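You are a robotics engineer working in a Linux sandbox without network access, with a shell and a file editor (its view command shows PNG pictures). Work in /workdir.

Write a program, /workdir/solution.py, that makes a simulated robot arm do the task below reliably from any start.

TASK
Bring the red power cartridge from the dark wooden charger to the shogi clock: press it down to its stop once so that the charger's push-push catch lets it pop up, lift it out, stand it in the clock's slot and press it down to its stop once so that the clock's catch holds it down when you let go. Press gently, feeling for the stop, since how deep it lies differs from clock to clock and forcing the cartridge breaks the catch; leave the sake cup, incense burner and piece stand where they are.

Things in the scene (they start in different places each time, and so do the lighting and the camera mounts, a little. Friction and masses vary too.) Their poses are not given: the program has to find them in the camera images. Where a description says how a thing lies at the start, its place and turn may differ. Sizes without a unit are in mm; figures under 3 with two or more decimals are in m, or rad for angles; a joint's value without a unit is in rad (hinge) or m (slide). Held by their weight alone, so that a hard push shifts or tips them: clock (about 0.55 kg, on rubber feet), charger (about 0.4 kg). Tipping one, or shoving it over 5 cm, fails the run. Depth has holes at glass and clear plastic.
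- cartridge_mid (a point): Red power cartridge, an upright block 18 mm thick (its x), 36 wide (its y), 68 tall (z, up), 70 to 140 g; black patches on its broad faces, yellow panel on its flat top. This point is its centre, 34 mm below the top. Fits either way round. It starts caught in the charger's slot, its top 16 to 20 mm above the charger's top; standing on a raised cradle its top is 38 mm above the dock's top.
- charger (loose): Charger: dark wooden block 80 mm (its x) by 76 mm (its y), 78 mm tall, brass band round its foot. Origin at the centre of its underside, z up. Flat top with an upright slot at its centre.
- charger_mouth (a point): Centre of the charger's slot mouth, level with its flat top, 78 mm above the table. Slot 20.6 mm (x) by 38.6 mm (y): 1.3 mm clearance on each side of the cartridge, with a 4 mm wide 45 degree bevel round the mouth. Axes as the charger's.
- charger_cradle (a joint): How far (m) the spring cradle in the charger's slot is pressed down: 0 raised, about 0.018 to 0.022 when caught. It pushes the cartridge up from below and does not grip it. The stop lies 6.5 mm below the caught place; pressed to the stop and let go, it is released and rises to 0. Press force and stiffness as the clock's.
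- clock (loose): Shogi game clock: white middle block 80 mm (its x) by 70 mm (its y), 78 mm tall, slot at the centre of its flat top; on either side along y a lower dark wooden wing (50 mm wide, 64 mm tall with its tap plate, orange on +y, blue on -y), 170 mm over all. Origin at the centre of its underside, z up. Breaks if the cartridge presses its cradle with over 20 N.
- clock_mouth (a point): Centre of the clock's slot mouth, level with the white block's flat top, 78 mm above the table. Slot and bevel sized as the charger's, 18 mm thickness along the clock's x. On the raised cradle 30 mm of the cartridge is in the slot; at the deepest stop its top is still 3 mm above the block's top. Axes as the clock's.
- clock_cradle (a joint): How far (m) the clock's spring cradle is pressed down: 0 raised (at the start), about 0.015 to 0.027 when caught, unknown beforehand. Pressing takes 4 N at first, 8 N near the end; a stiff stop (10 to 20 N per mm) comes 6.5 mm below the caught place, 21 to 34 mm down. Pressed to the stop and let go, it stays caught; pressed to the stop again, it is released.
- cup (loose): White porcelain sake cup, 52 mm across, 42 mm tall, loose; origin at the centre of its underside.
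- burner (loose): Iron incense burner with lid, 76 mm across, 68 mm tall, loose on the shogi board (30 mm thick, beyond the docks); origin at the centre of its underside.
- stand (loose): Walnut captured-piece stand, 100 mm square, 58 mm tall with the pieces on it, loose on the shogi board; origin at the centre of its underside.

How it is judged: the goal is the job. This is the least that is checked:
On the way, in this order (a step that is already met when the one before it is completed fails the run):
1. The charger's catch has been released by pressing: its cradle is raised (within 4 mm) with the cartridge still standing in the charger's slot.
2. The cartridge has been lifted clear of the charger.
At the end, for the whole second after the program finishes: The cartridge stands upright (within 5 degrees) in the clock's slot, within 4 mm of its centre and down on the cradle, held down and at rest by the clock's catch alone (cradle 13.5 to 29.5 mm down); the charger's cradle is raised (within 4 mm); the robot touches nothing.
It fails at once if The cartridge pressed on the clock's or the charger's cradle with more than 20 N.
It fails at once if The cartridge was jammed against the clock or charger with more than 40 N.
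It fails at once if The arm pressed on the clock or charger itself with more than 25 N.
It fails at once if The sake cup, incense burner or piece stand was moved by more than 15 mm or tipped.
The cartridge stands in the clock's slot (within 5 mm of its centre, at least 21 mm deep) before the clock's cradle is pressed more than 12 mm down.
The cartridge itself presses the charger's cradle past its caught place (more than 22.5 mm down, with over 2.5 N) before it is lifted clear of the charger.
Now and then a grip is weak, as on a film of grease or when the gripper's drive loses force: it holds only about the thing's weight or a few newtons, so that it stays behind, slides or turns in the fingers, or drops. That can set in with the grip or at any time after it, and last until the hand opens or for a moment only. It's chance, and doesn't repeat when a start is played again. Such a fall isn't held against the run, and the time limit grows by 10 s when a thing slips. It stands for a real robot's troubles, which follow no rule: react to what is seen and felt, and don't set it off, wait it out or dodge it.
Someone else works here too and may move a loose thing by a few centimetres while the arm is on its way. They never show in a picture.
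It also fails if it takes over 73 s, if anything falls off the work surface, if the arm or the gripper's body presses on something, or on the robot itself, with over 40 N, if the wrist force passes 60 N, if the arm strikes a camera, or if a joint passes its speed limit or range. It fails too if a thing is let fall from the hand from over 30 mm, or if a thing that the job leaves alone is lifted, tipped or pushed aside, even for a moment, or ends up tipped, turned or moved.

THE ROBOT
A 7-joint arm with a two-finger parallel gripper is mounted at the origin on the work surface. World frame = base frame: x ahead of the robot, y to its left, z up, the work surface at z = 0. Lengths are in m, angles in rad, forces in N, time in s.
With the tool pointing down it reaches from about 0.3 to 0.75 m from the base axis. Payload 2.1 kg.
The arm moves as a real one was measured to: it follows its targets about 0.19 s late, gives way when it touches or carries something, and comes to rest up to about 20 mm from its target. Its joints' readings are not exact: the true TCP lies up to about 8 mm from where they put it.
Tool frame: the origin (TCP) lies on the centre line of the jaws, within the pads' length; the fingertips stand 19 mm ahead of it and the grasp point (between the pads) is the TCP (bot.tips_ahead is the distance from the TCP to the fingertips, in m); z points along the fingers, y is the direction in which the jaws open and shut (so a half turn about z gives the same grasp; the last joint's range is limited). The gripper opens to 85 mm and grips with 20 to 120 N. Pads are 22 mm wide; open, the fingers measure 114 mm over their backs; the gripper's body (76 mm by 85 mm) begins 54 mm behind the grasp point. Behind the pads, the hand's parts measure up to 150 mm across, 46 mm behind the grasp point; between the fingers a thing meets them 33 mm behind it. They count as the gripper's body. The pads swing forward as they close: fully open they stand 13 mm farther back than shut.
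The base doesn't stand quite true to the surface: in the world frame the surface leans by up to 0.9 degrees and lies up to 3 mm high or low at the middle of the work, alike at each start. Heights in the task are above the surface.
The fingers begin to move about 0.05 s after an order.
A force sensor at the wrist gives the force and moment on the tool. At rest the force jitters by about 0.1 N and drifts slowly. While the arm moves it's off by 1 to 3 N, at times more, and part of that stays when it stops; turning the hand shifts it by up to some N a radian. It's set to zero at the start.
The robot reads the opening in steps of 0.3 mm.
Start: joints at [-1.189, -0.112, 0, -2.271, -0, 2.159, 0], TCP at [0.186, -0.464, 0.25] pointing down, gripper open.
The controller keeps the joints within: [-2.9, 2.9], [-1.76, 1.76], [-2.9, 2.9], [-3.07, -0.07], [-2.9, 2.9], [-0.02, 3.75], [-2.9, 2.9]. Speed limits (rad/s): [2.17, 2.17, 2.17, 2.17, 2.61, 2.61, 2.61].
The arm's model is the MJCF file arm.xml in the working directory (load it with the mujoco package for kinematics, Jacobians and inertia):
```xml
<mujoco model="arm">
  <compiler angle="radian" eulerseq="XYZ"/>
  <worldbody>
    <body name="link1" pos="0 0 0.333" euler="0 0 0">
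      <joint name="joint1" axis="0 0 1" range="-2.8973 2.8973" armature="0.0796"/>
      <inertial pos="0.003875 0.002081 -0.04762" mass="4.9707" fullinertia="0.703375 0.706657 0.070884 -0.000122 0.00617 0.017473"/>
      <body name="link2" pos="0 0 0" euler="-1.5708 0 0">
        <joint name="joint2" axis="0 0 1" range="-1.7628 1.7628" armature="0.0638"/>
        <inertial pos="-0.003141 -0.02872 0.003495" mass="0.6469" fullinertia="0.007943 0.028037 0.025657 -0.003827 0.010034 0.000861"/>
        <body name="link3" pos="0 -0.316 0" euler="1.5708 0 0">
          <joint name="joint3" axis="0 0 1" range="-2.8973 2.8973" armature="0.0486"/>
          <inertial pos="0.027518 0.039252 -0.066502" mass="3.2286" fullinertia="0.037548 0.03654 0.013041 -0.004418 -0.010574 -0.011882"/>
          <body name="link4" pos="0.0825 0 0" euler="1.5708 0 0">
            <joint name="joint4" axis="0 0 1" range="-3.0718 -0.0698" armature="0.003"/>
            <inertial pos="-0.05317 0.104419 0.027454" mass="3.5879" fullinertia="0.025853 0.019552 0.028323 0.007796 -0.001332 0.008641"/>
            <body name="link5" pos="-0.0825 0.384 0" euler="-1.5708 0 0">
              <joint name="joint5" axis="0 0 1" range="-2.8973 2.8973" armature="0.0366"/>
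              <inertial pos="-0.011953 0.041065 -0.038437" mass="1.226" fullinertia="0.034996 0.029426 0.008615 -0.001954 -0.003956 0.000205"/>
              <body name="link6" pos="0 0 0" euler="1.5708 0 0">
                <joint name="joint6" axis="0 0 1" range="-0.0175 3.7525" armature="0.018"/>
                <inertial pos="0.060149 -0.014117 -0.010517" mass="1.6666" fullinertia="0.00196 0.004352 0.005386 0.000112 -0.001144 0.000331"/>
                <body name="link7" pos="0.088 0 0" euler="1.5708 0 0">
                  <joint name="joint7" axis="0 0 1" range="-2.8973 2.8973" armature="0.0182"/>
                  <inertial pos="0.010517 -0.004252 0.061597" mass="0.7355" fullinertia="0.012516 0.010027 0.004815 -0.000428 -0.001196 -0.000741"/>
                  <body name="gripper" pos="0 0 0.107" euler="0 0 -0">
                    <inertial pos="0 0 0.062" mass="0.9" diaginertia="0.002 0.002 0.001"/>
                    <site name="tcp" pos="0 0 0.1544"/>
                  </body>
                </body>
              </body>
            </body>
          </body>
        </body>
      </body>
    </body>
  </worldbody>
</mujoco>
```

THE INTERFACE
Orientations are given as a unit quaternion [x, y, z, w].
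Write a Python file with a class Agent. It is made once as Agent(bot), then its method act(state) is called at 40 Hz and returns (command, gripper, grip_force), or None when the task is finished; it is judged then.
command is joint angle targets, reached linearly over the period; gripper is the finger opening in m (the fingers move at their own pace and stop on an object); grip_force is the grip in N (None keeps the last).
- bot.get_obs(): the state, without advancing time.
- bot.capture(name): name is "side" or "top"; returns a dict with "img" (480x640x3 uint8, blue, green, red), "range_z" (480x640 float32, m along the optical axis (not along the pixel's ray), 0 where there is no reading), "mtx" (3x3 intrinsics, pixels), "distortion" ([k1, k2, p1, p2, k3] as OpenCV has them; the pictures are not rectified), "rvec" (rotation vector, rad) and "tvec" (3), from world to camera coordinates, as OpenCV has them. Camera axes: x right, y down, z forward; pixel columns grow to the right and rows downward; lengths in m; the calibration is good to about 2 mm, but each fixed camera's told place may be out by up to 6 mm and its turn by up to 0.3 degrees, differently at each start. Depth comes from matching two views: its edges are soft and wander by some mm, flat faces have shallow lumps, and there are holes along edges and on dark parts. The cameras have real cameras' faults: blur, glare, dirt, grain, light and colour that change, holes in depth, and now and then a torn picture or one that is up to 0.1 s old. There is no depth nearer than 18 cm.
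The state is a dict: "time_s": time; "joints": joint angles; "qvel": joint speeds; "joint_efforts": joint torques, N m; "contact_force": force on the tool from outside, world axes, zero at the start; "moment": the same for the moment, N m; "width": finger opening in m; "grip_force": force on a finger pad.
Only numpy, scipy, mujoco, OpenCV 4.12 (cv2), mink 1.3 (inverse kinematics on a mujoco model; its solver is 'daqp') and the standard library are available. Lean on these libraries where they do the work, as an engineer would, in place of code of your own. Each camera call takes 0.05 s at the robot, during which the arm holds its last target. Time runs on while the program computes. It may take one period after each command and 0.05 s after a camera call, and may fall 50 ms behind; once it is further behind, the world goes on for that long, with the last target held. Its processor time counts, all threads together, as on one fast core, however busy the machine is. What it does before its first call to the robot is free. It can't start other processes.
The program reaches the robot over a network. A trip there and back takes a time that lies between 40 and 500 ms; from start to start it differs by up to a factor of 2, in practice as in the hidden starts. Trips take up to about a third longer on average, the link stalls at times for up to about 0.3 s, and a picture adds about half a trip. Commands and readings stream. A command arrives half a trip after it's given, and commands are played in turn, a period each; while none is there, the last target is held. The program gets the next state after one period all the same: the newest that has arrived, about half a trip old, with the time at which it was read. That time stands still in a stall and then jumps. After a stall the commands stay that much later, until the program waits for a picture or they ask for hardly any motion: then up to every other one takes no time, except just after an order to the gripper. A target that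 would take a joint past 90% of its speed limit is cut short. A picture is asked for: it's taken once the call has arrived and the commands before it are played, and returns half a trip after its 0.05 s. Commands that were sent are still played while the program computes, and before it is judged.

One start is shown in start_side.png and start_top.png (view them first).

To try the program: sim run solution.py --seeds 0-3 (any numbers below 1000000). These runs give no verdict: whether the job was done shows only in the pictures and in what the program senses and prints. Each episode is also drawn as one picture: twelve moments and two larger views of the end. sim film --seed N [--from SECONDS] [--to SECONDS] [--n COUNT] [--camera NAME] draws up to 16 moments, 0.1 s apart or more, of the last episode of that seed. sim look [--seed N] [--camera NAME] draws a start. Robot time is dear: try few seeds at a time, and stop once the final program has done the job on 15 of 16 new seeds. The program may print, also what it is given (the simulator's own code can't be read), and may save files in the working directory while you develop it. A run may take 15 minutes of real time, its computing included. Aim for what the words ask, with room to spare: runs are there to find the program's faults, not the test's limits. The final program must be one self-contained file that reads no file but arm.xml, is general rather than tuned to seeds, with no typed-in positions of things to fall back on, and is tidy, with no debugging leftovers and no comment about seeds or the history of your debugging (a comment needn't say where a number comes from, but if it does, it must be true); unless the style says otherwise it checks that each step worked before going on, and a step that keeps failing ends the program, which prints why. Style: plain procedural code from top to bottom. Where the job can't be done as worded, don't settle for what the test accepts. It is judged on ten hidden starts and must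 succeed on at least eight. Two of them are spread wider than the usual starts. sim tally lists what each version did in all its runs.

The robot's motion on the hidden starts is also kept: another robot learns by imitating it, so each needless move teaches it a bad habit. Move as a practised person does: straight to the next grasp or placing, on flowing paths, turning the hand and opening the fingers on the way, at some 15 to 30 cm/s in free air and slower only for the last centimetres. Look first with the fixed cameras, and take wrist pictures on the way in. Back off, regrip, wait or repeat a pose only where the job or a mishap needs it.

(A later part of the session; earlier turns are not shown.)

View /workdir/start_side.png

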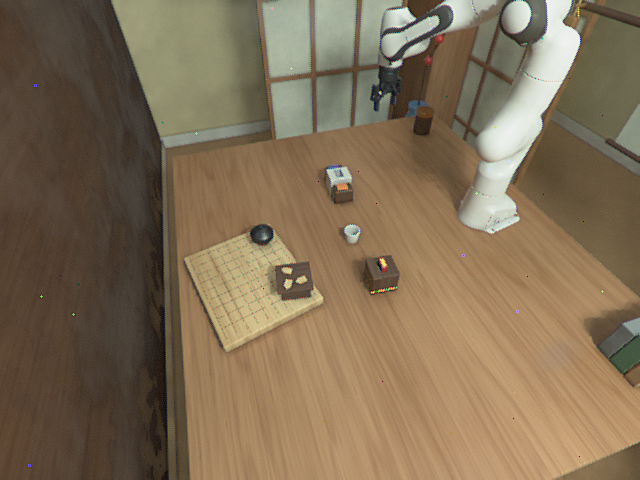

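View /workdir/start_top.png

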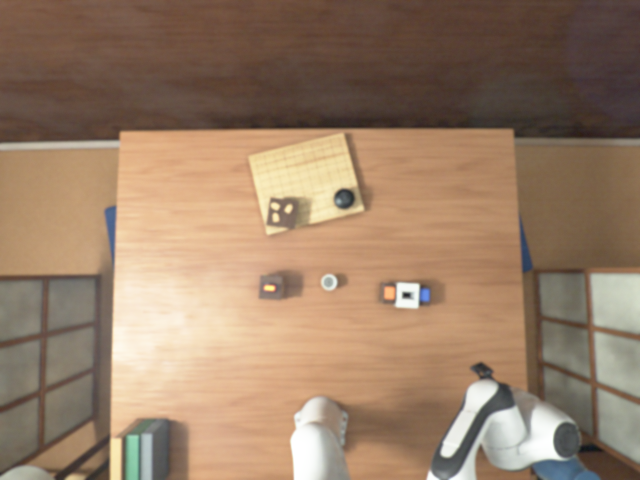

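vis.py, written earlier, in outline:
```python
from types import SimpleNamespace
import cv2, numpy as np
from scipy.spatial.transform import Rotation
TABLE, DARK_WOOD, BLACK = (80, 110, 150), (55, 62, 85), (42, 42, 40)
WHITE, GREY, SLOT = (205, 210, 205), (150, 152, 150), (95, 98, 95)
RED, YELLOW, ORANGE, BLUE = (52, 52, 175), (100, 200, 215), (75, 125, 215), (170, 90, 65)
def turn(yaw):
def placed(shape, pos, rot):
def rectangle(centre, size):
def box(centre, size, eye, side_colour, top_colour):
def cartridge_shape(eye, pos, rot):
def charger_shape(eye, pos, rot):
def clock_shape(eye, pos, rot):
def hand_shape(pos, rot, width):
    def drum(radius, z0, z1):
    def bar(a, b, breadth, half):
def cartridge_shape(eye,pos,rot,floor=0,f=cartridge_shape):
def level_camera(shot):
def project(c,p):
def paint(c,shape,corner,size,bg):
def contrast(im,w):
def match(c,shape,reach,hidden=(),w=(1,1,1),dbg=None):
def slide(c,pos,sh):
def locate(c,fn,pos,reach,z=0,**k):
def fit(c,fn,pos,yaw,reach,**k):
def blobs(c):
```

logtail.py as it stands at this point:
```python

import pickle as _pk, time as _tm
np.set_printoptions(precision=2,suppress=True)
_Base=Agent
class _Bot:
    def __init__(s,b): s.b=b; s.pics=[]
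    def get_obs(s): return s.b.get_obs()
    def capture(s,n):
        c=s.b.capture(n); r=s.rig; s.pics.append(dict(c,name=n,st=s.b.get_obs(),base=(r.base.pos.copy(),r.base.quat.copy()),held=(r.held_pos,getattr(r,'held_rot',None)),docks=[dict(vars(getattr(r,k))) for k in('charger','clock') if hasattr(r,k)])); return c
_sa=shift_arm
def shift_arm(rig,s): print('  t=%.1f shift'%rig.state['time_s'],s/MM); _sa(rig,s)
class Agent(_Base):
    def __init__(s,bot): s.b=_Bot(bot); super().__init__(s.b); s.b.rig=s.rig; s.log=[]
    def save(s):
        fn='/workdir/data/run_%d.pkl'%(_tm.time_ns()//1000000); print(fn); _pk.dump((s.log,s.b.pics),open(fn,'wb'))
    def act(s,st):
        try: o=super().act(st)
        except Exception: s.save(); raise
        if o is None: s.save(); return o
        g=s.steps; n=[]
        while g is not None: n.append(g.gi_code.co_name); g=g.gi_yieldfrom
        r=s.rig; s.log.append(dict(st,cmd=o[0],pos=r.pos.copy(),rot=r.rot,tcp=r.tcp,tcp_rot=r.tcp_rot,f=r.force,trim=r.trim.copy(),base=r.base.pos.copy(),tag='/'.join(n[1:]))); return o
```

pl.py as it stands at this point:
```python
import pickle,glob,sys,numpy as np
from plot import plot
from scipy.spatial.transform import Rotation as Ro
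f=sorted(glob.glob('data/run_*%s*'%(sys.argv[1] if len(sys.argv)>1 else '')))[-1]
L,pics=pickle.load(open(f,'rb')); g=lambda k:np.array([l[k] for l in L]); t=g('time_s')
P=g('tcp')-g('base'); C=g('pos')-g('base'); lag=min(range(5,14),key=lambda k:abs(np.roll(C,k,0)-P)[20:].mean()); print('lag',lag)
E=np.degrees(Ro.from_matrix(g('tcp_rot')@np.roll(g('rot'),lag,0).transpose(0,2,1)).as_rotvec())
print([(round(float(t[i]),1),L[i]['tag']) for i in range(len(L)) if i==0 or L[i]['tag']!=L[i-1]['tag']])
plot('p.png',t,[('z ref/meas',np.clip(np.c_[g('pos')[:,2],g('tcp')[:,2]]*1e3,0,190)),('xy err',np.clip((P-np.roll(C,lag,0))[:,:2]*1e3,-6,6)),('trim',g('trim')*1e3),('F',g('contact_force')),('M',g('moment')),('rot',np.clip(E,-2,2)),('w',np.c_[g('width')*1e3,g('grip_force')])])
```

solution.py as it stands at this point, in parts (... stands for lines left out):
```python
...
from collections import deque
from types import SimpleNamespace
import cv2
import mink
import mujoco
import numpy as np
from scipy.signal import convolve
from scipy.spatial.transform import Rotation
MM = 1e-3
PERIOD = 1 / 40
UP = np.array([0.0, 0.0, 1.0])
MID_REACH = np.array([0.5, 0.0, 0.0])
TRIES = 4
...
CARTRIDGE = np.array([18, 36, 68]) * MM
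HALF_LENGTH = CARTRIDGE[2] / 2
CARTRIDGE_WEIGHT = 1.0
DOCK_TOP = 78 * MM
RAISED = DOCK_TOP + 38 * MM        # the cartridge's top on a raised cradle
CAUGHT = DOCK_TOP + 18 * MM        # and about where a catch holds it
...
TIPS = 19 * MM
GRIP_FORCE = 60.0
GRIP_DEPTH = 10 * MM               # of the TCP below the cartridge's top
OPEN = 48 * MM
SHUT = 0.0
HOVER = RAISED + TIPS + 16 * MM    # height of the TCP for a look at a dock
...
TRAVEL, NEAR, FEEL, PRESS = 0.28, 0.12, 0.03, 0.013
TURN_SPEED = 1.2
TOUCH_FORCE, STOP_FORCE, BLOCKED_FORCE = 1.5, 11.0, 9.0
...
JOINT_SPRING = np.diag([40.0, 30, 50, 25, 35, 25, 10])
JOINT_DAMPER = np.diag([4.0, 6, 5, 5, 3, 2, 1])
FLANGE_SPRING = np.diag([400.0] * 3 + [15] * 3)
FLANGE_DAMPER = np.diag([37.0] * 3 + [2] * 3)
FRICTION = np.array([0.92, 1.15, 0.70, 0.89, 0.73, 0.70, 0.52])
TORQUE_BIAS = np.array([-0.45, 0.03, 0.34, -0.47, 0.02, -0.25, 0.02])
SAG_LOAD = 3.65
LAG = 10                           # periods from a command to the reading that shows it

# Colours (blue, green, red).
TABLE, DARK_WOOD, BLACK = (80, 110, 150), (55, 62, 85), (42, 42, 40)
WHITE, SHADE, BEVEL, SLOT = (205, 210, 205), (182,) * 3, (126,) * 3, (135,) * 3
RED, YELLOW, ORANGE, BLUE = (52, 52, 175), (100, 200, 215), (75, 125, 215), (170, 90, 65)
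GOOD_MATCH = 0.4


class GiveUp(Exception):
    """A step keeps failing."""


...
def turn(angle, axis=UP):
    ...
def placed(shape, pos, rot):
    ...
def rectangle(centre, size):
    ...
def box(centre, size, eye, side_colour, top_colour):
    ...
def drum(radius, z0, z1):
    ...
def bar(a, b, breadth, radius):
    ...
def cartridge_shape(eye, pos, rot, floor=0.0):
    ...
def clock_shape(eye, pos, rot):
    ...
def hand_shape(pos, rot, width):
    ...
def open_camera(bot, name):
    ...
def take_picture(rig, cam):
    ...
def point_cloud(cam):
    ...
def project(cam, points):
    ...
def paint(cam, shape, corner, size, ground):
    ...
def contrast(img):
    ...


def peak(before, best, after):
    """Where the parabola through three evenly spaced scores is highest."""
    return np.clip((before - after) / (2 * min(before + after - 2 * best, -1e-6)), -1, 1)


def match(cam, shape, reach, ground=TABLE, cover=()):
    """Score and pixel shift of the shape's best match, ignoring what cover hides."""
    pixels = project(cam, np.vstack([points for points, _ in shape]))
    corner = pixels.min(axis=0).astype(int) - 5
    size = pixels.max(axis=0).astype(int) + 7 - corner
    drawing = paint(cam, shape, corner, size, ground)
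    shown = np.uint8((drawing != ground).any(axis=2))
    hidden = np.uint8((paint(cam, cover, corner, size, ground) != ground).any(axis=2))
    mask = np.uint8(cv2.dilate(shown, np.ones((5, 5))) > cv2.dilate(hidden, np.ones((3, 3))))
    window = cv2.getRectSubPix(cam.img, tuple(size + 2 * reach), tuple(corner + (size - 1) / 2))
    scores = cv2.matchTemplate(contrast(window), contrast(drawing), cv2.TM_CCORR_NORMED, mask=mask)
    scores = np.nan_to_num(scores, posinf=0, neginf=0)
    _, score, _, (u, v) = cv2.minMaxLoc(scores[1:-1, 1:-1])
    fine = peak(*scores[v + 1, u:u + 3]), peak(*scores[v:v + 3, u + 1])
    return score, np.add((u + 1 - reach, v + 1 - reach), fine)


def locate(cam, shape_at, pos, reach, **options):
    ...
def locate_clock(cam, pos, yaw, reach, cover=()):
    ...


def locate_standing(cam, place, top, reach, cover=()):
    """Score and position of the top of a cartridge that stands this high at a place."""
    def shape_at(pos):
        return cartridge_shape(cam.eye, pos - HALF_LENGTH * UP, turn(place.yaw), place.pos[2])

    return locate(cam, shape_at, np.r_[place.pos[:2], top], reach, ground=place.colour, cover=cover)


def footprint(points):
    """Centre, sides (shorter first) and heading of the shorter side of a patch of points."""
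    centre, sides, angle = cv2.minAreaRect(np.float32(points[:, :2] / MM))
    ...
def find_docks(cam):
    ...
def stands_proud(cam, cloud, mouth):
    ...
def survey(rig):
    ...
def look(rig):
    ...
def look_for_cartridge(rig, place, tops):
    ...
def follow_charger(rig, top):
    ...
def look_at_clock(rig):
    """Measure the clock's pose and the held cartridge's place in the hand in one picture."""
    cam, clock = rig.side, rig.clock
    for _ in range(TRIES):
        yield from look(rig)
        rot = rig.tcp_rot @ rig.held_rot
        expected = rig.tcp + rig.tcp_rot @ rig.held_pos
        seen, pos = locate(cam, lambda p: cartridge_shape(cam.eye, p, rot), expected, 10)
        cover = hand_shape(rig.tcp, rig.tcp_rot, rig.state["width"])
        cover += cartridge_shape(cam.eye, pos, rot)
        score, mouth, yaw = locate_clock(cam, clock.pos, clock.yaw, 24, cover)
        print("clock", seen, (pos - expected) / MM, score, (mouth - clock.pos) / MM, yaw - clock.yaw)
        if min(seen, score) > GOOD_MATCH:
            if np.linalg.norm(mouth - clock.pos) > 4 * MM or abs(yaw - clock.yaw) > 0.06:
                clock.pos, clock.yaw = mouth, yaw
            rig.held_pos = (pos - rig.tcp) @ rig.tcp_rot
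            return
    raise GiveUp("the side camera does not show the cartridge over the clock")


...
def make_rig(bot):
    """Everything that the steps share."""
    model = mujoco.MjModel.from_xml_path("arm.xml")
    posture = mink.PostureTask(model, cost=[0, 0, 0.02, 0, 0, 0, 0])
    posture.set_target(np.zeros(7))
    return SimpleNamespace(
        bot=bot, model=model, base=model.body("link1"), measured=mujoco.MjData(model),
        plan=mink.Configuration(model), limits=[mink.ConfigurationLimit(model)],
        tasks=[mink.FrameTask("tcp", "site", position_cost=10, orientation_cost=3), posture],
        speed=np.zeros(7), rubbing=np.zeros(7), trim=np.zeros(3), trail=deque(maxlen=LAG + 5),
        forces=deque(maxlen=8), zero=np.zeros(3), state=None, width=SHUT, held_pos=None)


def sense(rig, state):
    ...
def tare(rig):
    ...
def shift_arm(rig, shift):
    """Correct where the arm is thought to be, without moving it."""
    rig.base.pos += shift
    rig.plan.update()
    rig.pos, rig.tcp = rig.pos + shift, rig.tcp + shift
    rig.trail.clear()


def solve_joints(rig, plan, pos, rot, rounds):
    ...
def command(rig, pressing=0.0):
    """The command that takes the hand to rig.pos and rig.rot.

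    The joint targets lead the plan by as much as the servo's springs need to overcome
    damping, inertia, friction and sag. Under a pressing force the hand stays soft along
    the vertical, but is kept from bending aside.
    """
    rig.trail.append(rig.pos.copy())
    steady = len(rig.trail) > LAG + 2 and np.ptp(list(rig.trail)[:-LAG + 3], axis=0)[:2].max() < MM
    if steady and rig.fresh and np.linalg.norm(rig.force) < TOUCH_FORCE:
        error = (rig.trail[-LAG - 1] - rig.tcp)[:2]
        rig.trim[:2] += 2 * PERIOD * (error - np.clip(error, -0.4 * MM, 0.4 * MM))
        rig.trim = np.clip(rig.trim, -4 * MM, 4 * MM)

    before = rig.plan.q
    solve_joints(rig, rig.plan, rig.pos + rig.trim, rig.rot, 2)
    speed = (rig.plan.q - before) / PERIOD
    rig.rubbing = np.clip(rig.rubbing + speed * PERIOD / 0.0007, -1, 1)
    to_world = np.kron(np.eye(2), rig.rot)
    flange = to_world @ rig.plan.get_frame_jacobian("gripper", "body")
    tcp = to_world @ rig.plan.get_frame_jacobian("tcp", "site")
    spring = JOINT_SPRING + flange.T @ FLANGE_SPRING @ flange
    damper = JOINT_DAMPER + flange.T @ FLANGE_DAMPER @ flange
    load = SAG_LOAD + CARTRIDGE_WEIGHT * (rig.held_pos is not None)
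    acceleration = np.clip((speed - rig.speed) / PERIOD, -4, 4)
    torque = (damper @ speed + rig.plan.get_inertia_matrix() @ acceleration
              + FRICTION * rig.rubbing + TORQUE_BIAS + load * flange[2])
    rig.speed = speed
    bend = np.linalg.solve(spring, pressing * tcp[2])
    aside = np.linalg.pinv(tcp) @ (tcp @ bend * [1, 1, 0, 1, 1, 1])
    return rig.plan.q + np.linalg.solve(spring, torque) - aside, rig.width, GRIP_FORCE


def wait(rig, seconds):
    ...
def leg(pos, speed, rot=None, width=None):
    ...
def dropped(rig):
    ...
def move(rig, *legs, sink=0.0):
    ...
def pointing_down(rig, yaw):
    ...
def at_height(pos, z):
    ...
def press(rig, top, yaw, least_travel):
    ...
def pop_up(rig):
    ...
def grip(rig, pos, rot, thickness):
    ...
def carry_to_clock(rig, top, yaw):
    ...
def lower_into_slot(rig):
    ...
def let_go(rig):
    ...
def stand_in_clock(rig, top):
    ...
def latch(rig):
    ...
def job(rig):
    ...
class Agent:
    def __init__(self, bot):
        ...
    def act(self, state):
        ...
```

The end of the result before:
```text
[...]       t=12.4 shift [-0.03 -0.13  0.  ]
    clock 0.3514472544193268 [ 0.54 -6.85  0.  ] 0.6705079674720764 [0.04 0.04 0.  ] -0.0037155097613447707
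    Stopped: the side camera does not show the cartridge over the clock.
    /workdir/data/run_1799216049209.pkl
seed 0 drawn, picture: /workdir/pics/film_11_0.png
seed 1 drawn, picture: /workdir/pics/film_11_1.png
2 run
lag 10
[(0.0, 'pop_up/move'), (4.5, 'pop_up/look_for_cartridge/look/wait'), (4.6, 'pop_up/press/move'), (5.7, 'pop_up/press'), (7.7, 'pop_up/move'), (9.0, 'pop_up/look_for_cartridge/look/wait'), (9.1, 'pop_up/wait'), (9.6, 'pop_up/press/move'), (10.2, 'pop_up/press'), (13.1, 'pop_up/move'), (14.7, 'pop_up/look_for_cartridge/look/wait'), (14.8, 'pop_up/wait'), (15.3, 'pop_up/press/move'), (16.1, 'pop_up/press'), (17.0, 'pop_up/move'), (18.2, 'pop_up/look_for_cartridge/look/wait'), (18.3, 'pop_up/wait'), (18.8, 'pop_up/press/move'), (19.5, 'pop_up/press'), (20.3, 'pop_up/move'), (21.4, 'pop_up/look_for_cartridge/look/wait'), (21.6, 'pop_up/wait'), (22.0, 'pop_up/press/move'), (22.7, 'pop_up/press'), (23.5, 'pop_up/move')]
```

```bash
cd /workdir; cat > rp.py <<'E'
import pickle,glob,sys,numpy as np,cv2
import solution as S
from solution import *
from vis import tile
np.set_printoptions(precision=2,suppress=True,linewidth=170)
def load(key):
    L,pics=pickle.load(open(sorted(glob.glob('data/run_*%s.pkl'%key))[-1],'rb'))
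    cams={n:open_camera(SimpleNamespace(capture=lambda n:[p for p in pics if p['name']==n][0]),n) for n in('top','side')}
    out=[]
    for p in pics[2:]:
        r=make_rig(None); r.base.pos,r.base.quat=p['base']; sense(r,p['st']); c=SimpleNamespace(**vars(cams[p['name']])); c.img=p['img']; c.depth=p['range_z']; r.side=c
        if p['docks']: r.charger,r.clock=[SimpleNamespace(**d) for d in p['docks']]
        r.held_pos,r.held_rot=p['held']; out.append(r)
    return L,out
def crop(c,p,w=24,h=32,s=8,shape=()):
    u=project(c,p[None])[0].round(); im=cv2.resize(cv2.getRectSubPix(c.img,(2*w+1,2*h+1),tuple(u)),None,fx=s,fy=s,interpolation=cv2.INTER_NEAREST)
    for pts,_ in shape: cv2.polylines(im,[cv2.convexHull(np.int32((project(c,pts)-u+[w+.5,h+.5])*s))],True,(0,255,0))
    return im
if __name__=='__main__':
    ims=[]
    for k in sys.argv[1:]:
        L,R=load(k)
        for r in R[:5]: ims.append(crop(r.side,r.tcp-.04*UP))
        ims+=[ims[0]*0]*(-len(ims)%5)
    tile(ims,5,'v0.png')
E
python rp.py 1190 9209
```

View /workdir/v0.png

View /workdir/p.png

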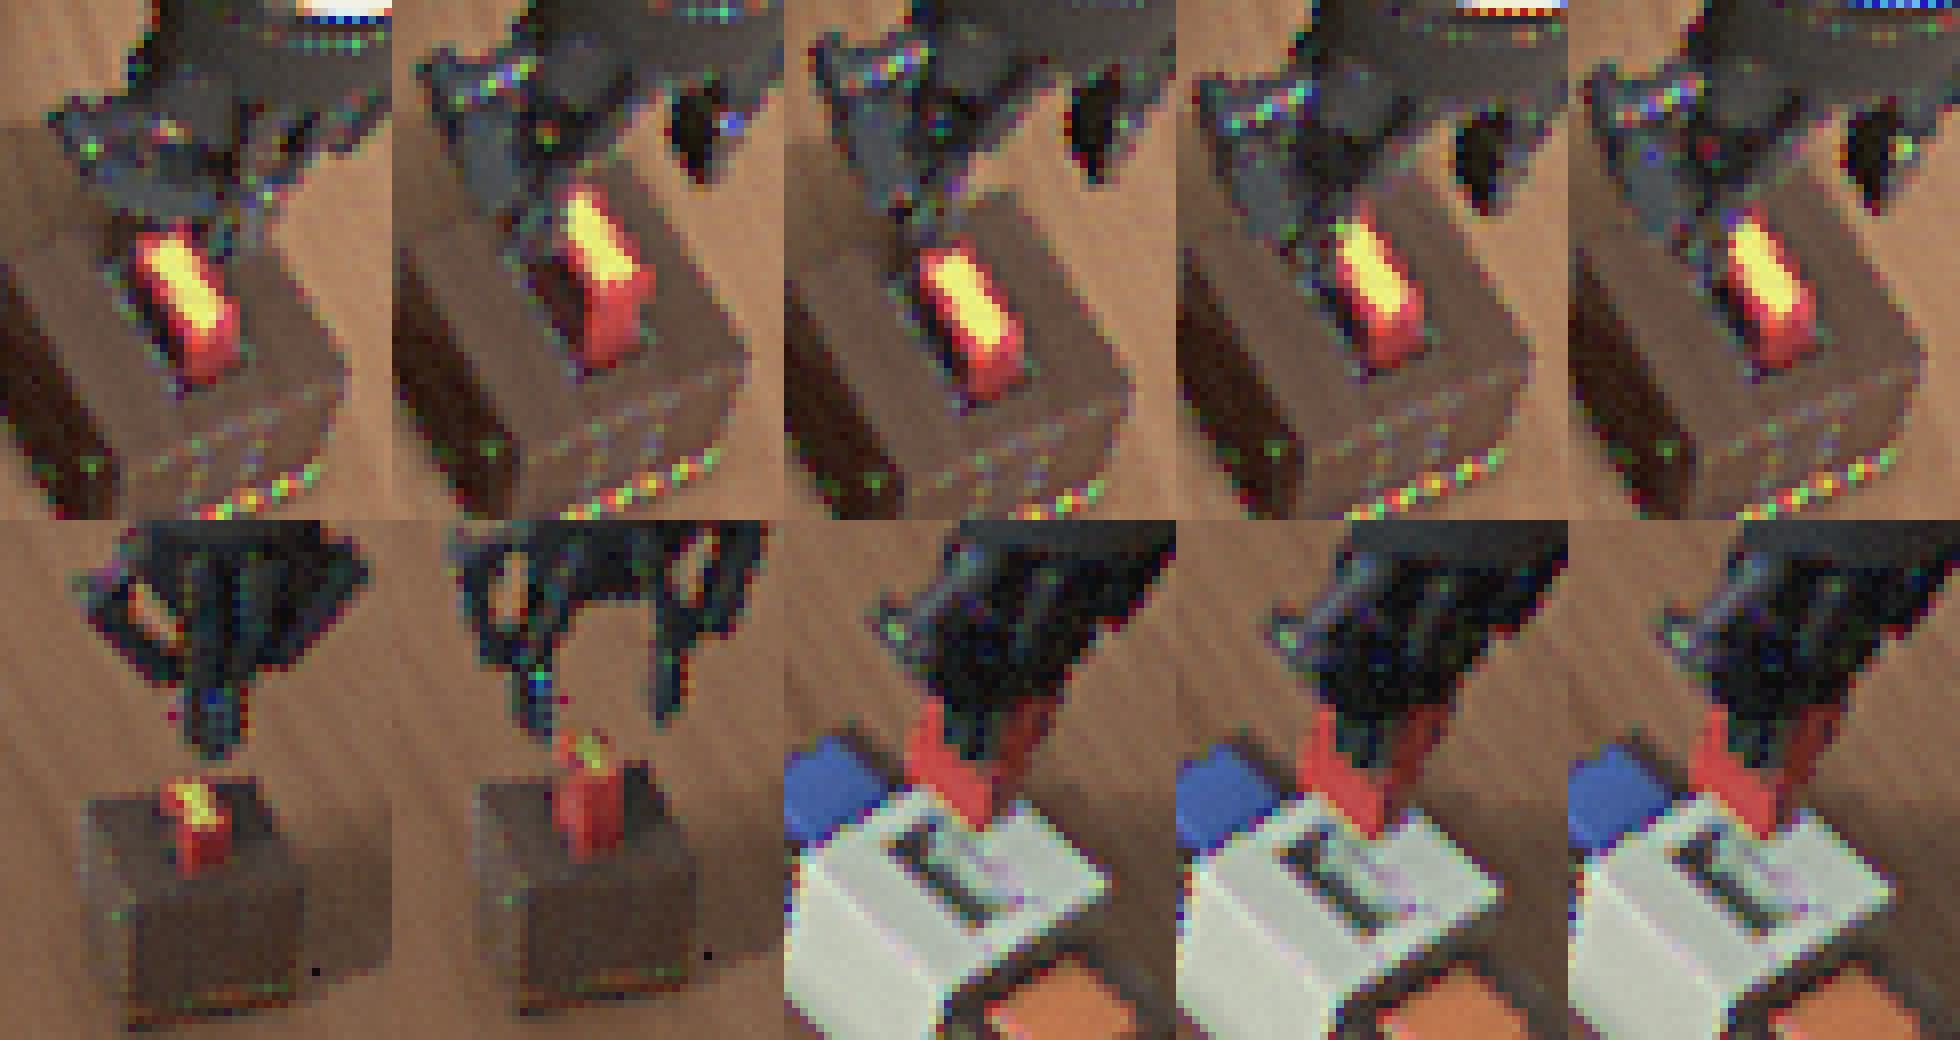

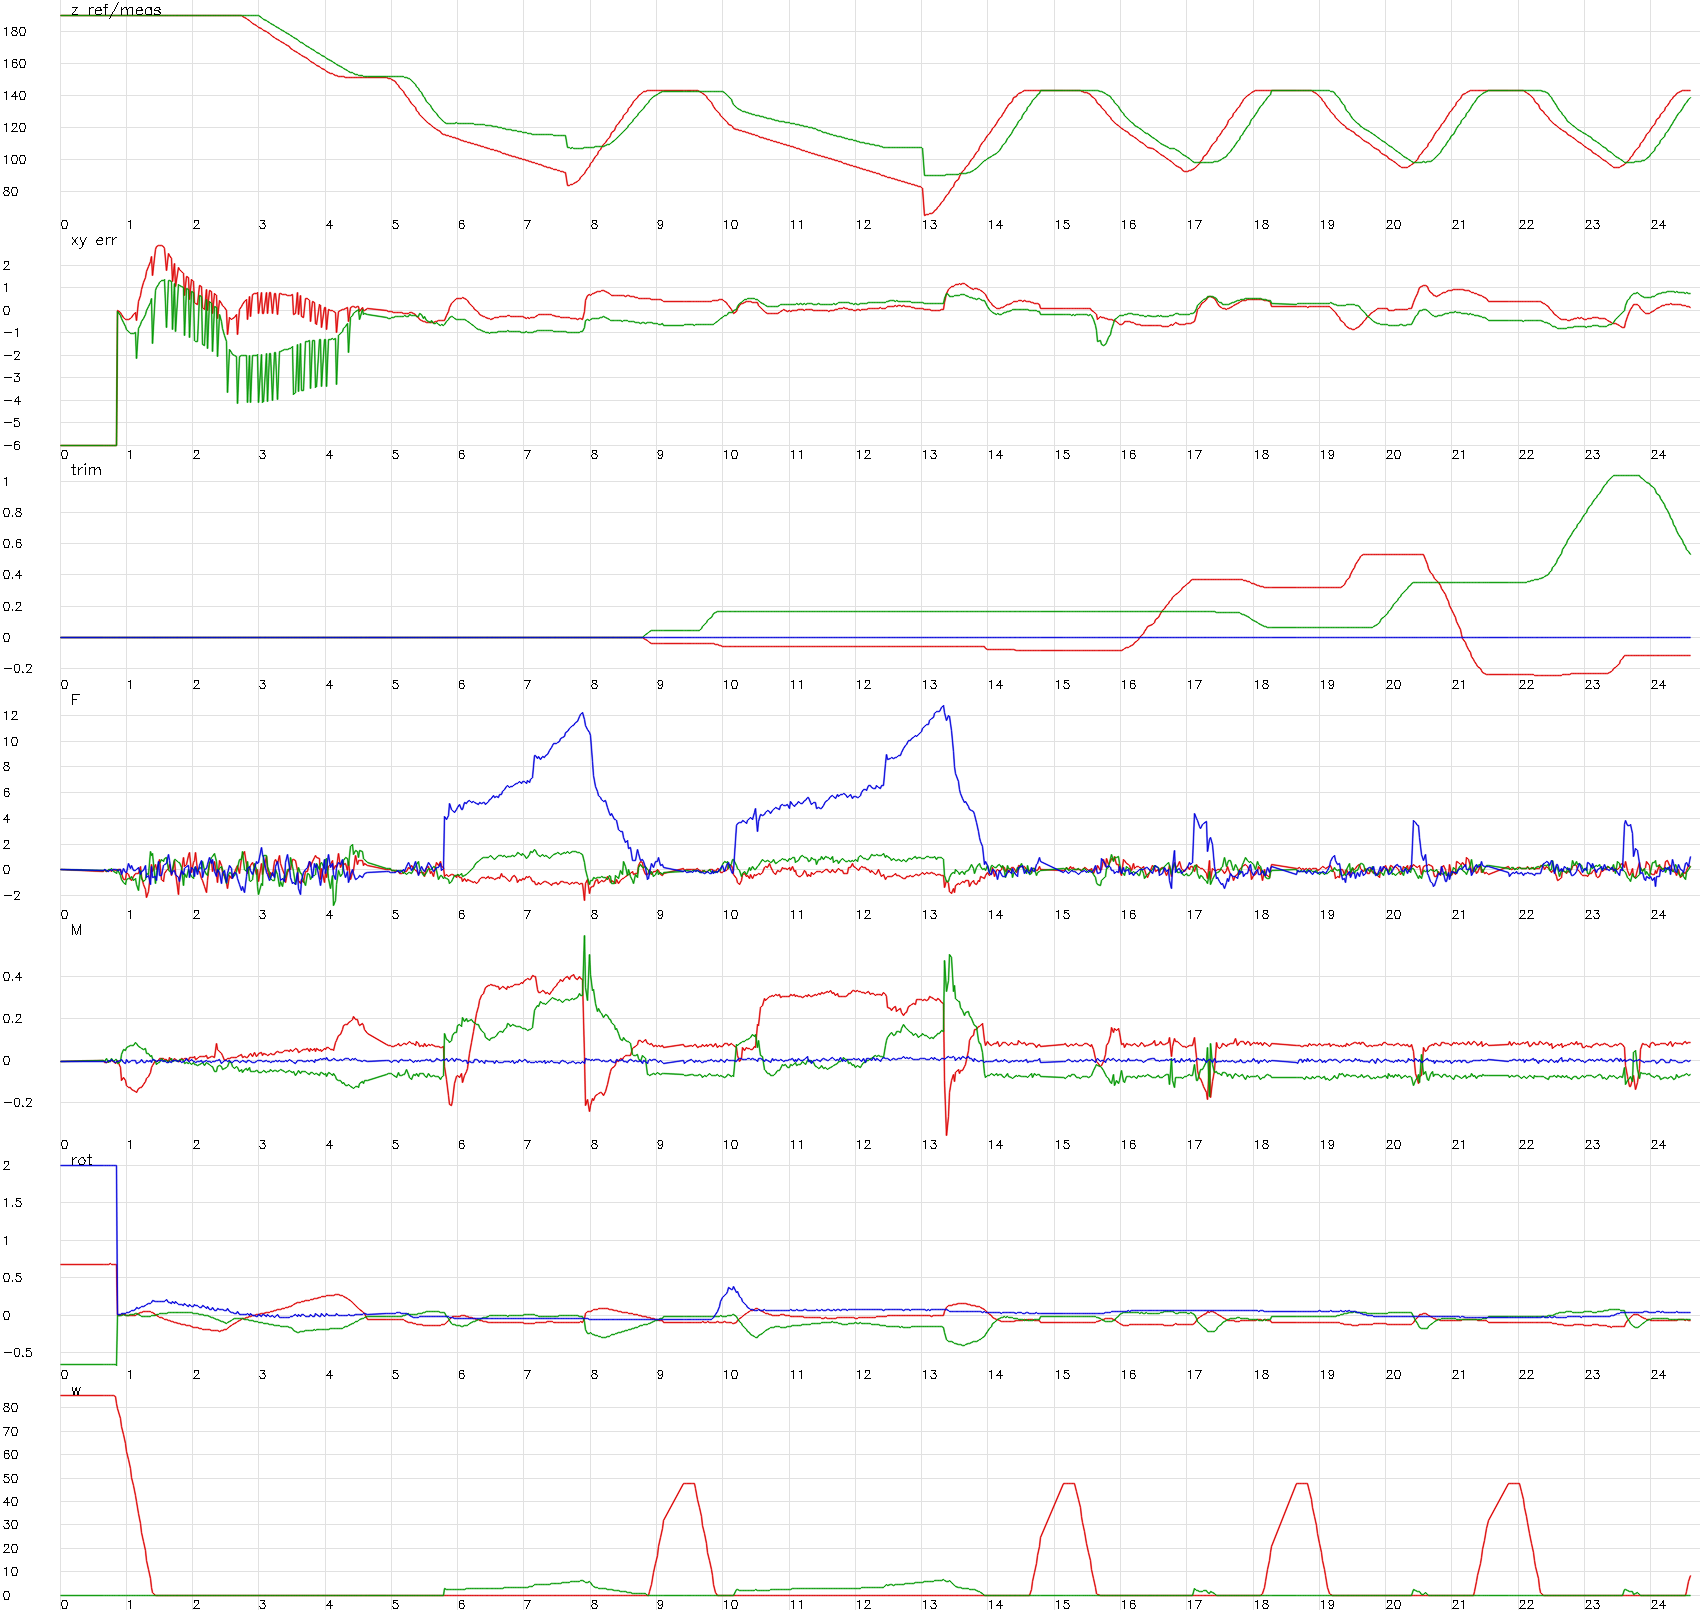

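```bash
cd /workdir; cat > ed.py <<'E'
import re
s=open('solution.py').read()
def rep(a,b):
    global s
    assert s.count(a)==1,(s.count(a),a); s=s.replace(a,b)
def fn(name,new):
    global s
    m=re.search(r'^def %s\(.*?(?=^def |^class |^# ---)'%name,s,re.S|re.M); s=s[:m.start()]+(new.strip('\n')+'\n\n\n' if new else '')+s[m.end():]
def save():
    open('solution.py','w').write(s); open('dev.py','w').write(s+open('logtail.py').read())
E
python - <<'E'
from ed import *
fn('contrast','''
def contrast(img, channels):
    """Local contrast in the given mixes of the colours; little changed by lighting."""
    img = cv2.transform(img.astype(np.float32), channels)
    return np.tanh((cv2.GaussianBlur(img, (0, 0), 0.9) - cv2.GaussianBlur(img, (0, 0), 2.2)) / 15)
''')
rep('GOOD_MATCH = 0.4','''ALL_COLOURS = np.array([[0.4, 0.4, 0.2], [0.5, -1, 0.5], [-0.5, 0, 0.5]])
REDNESS = np.array([[0.35, -0.85, 0.5]])    # red counts up, yellow down, the rest little
GOOD_MATCH = 0.4''')
rep('ground=TABLE, cover=()):','ground=TABLE, cover=(), channels=ALL_COLOURS):')
rep('''cv2.matchTemplate(contrast(window), contrast(drawing), cv2.TM_CCORR_NORMED, mask=mask)''','''cv2.matchTemplate(contrast(window, channels), contrast(drawing, channels),
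                               cv2.TM_CCORR_NORMED, mask=mask)''')
rep('reach, ground=place.colour, cover=cover)','reach,\n                  ground=place.colour, cover=cover, channels=REDNESS)')
rep('''        seen, pos = locate(cam, lambda p: cartridge_shape(cam.eye, p, rot), expected, 10)
        cover = hand_shape(rig.tcp, rig.tcp_rot, rig.state["width"])
''','''        cover = hand_shape(rig.tcp, rig.tcp_rot, rig.state["width"])
        seen, pos = locate(cam, lambda p: cartridge_shape(cam.eye, p, rot), expected, 10,
                           cover=cover, channels=REDNESS)
''')
import ed
a=ed.s.index('    rig.trail.append'); b=ed.s.index('    before = rig.plan.q'); ed.s=ed.s[:a]+ed.s[b:]
rep('rig.pos + rig.trim','rig.pos'); rep('    rig.trail.clear()\n',''); rep('trim=np.zeros(3), trail=deque(maxlen=LAG + 5),','pressing=0.0,')
rep('    bend = np.linalg.solve(spring, pressing * tcp[2])','    rig.pressing = max(pressing, rig.pressing - 20 * PERIOD)\n    bend = np.linalg.solve(spring, rig.pressing * tcp[2])')
save()
E
sed -i 's/trim=r.trim.copy(),//' logtail.py; sed -i "s/('trim',g('trim')\*1e3),//" pl.py
cat > g.py <<'E'
from rp import *
ims=[]
for k in sys.argv[1:]:
    L,R=load(k)
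    for r in R[:3]:
        c=r.side; w=r.state['width']; fa=placed([(drum(55,-235,-185),WHITE)],r.tcp,r.tcp_rot)
        s,p=locate(c,lambda p:hand_shape(p,r.tcp_rot,w),r.tcp,10,cover=fa); H=hand_shape(p,r.tcp_rot,w)
        if r.held_pos is None:
            o=[locate_standing(c,r.charger,z,24,H) for z in (CAUGHT,RAISED)]; print(round(s,2),[(round(a,2),(b-r.charger.pos)*1e3) for a,b in o])
            b=max(o,key=lambda x:x[0])[1]; sh=cartridge_shape(c.eye,b-.034*UP,turn(r.charger.yaw),DOCK_TOP)
        else:
            rot=r.tcp_rot@r.held_rot; e=p+r.tcp_rot@r.held_pos; a,b=locate(c,lambda p:cartridge_shape(c.eye,p,rot),e,10,cover=H,channels=REDNESS); print(s,'held',a,(b-e)*1e3); sh=cartridge_shape(c.eye,b,rot)
        ims.append(crop(c,p-.04*UP,s=10,shape=sh+H[-3:-1]))
tile(ims,3,'v0.png')
E
python g.py 1190 9209
```

View /workdir/v0.png

```text
0.47 [(0.74, array([-0.33,  0.16, 18.  ])), (0.58, array([-4.97, -0.82, 38.  ]))]
0.48 [(0.83, array([-5.46, -9.4 , 18.  ])), (0.82, array([ 1.69,  0.26, 38.  ]))]
0.46 [(0.79, array([ 5.37,  8.5 , 18.  ])), (0.63, array([12.78, 16.13, 38.  ]))]
0.63 [(0.86, array([-0.1 ,  0.27, 18.  ])), (0.62, array([ 8.94, 20.72, 38.  ]))]
0.67 [(0.64, array([-11.07, -25.2 ,  18.  ])), (0.8, array([-0.17,  0.46, 38.  ]))]
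0.5207628607749939 held 0.7921690940856934 [-0.97 -9.57  0.  ]
```

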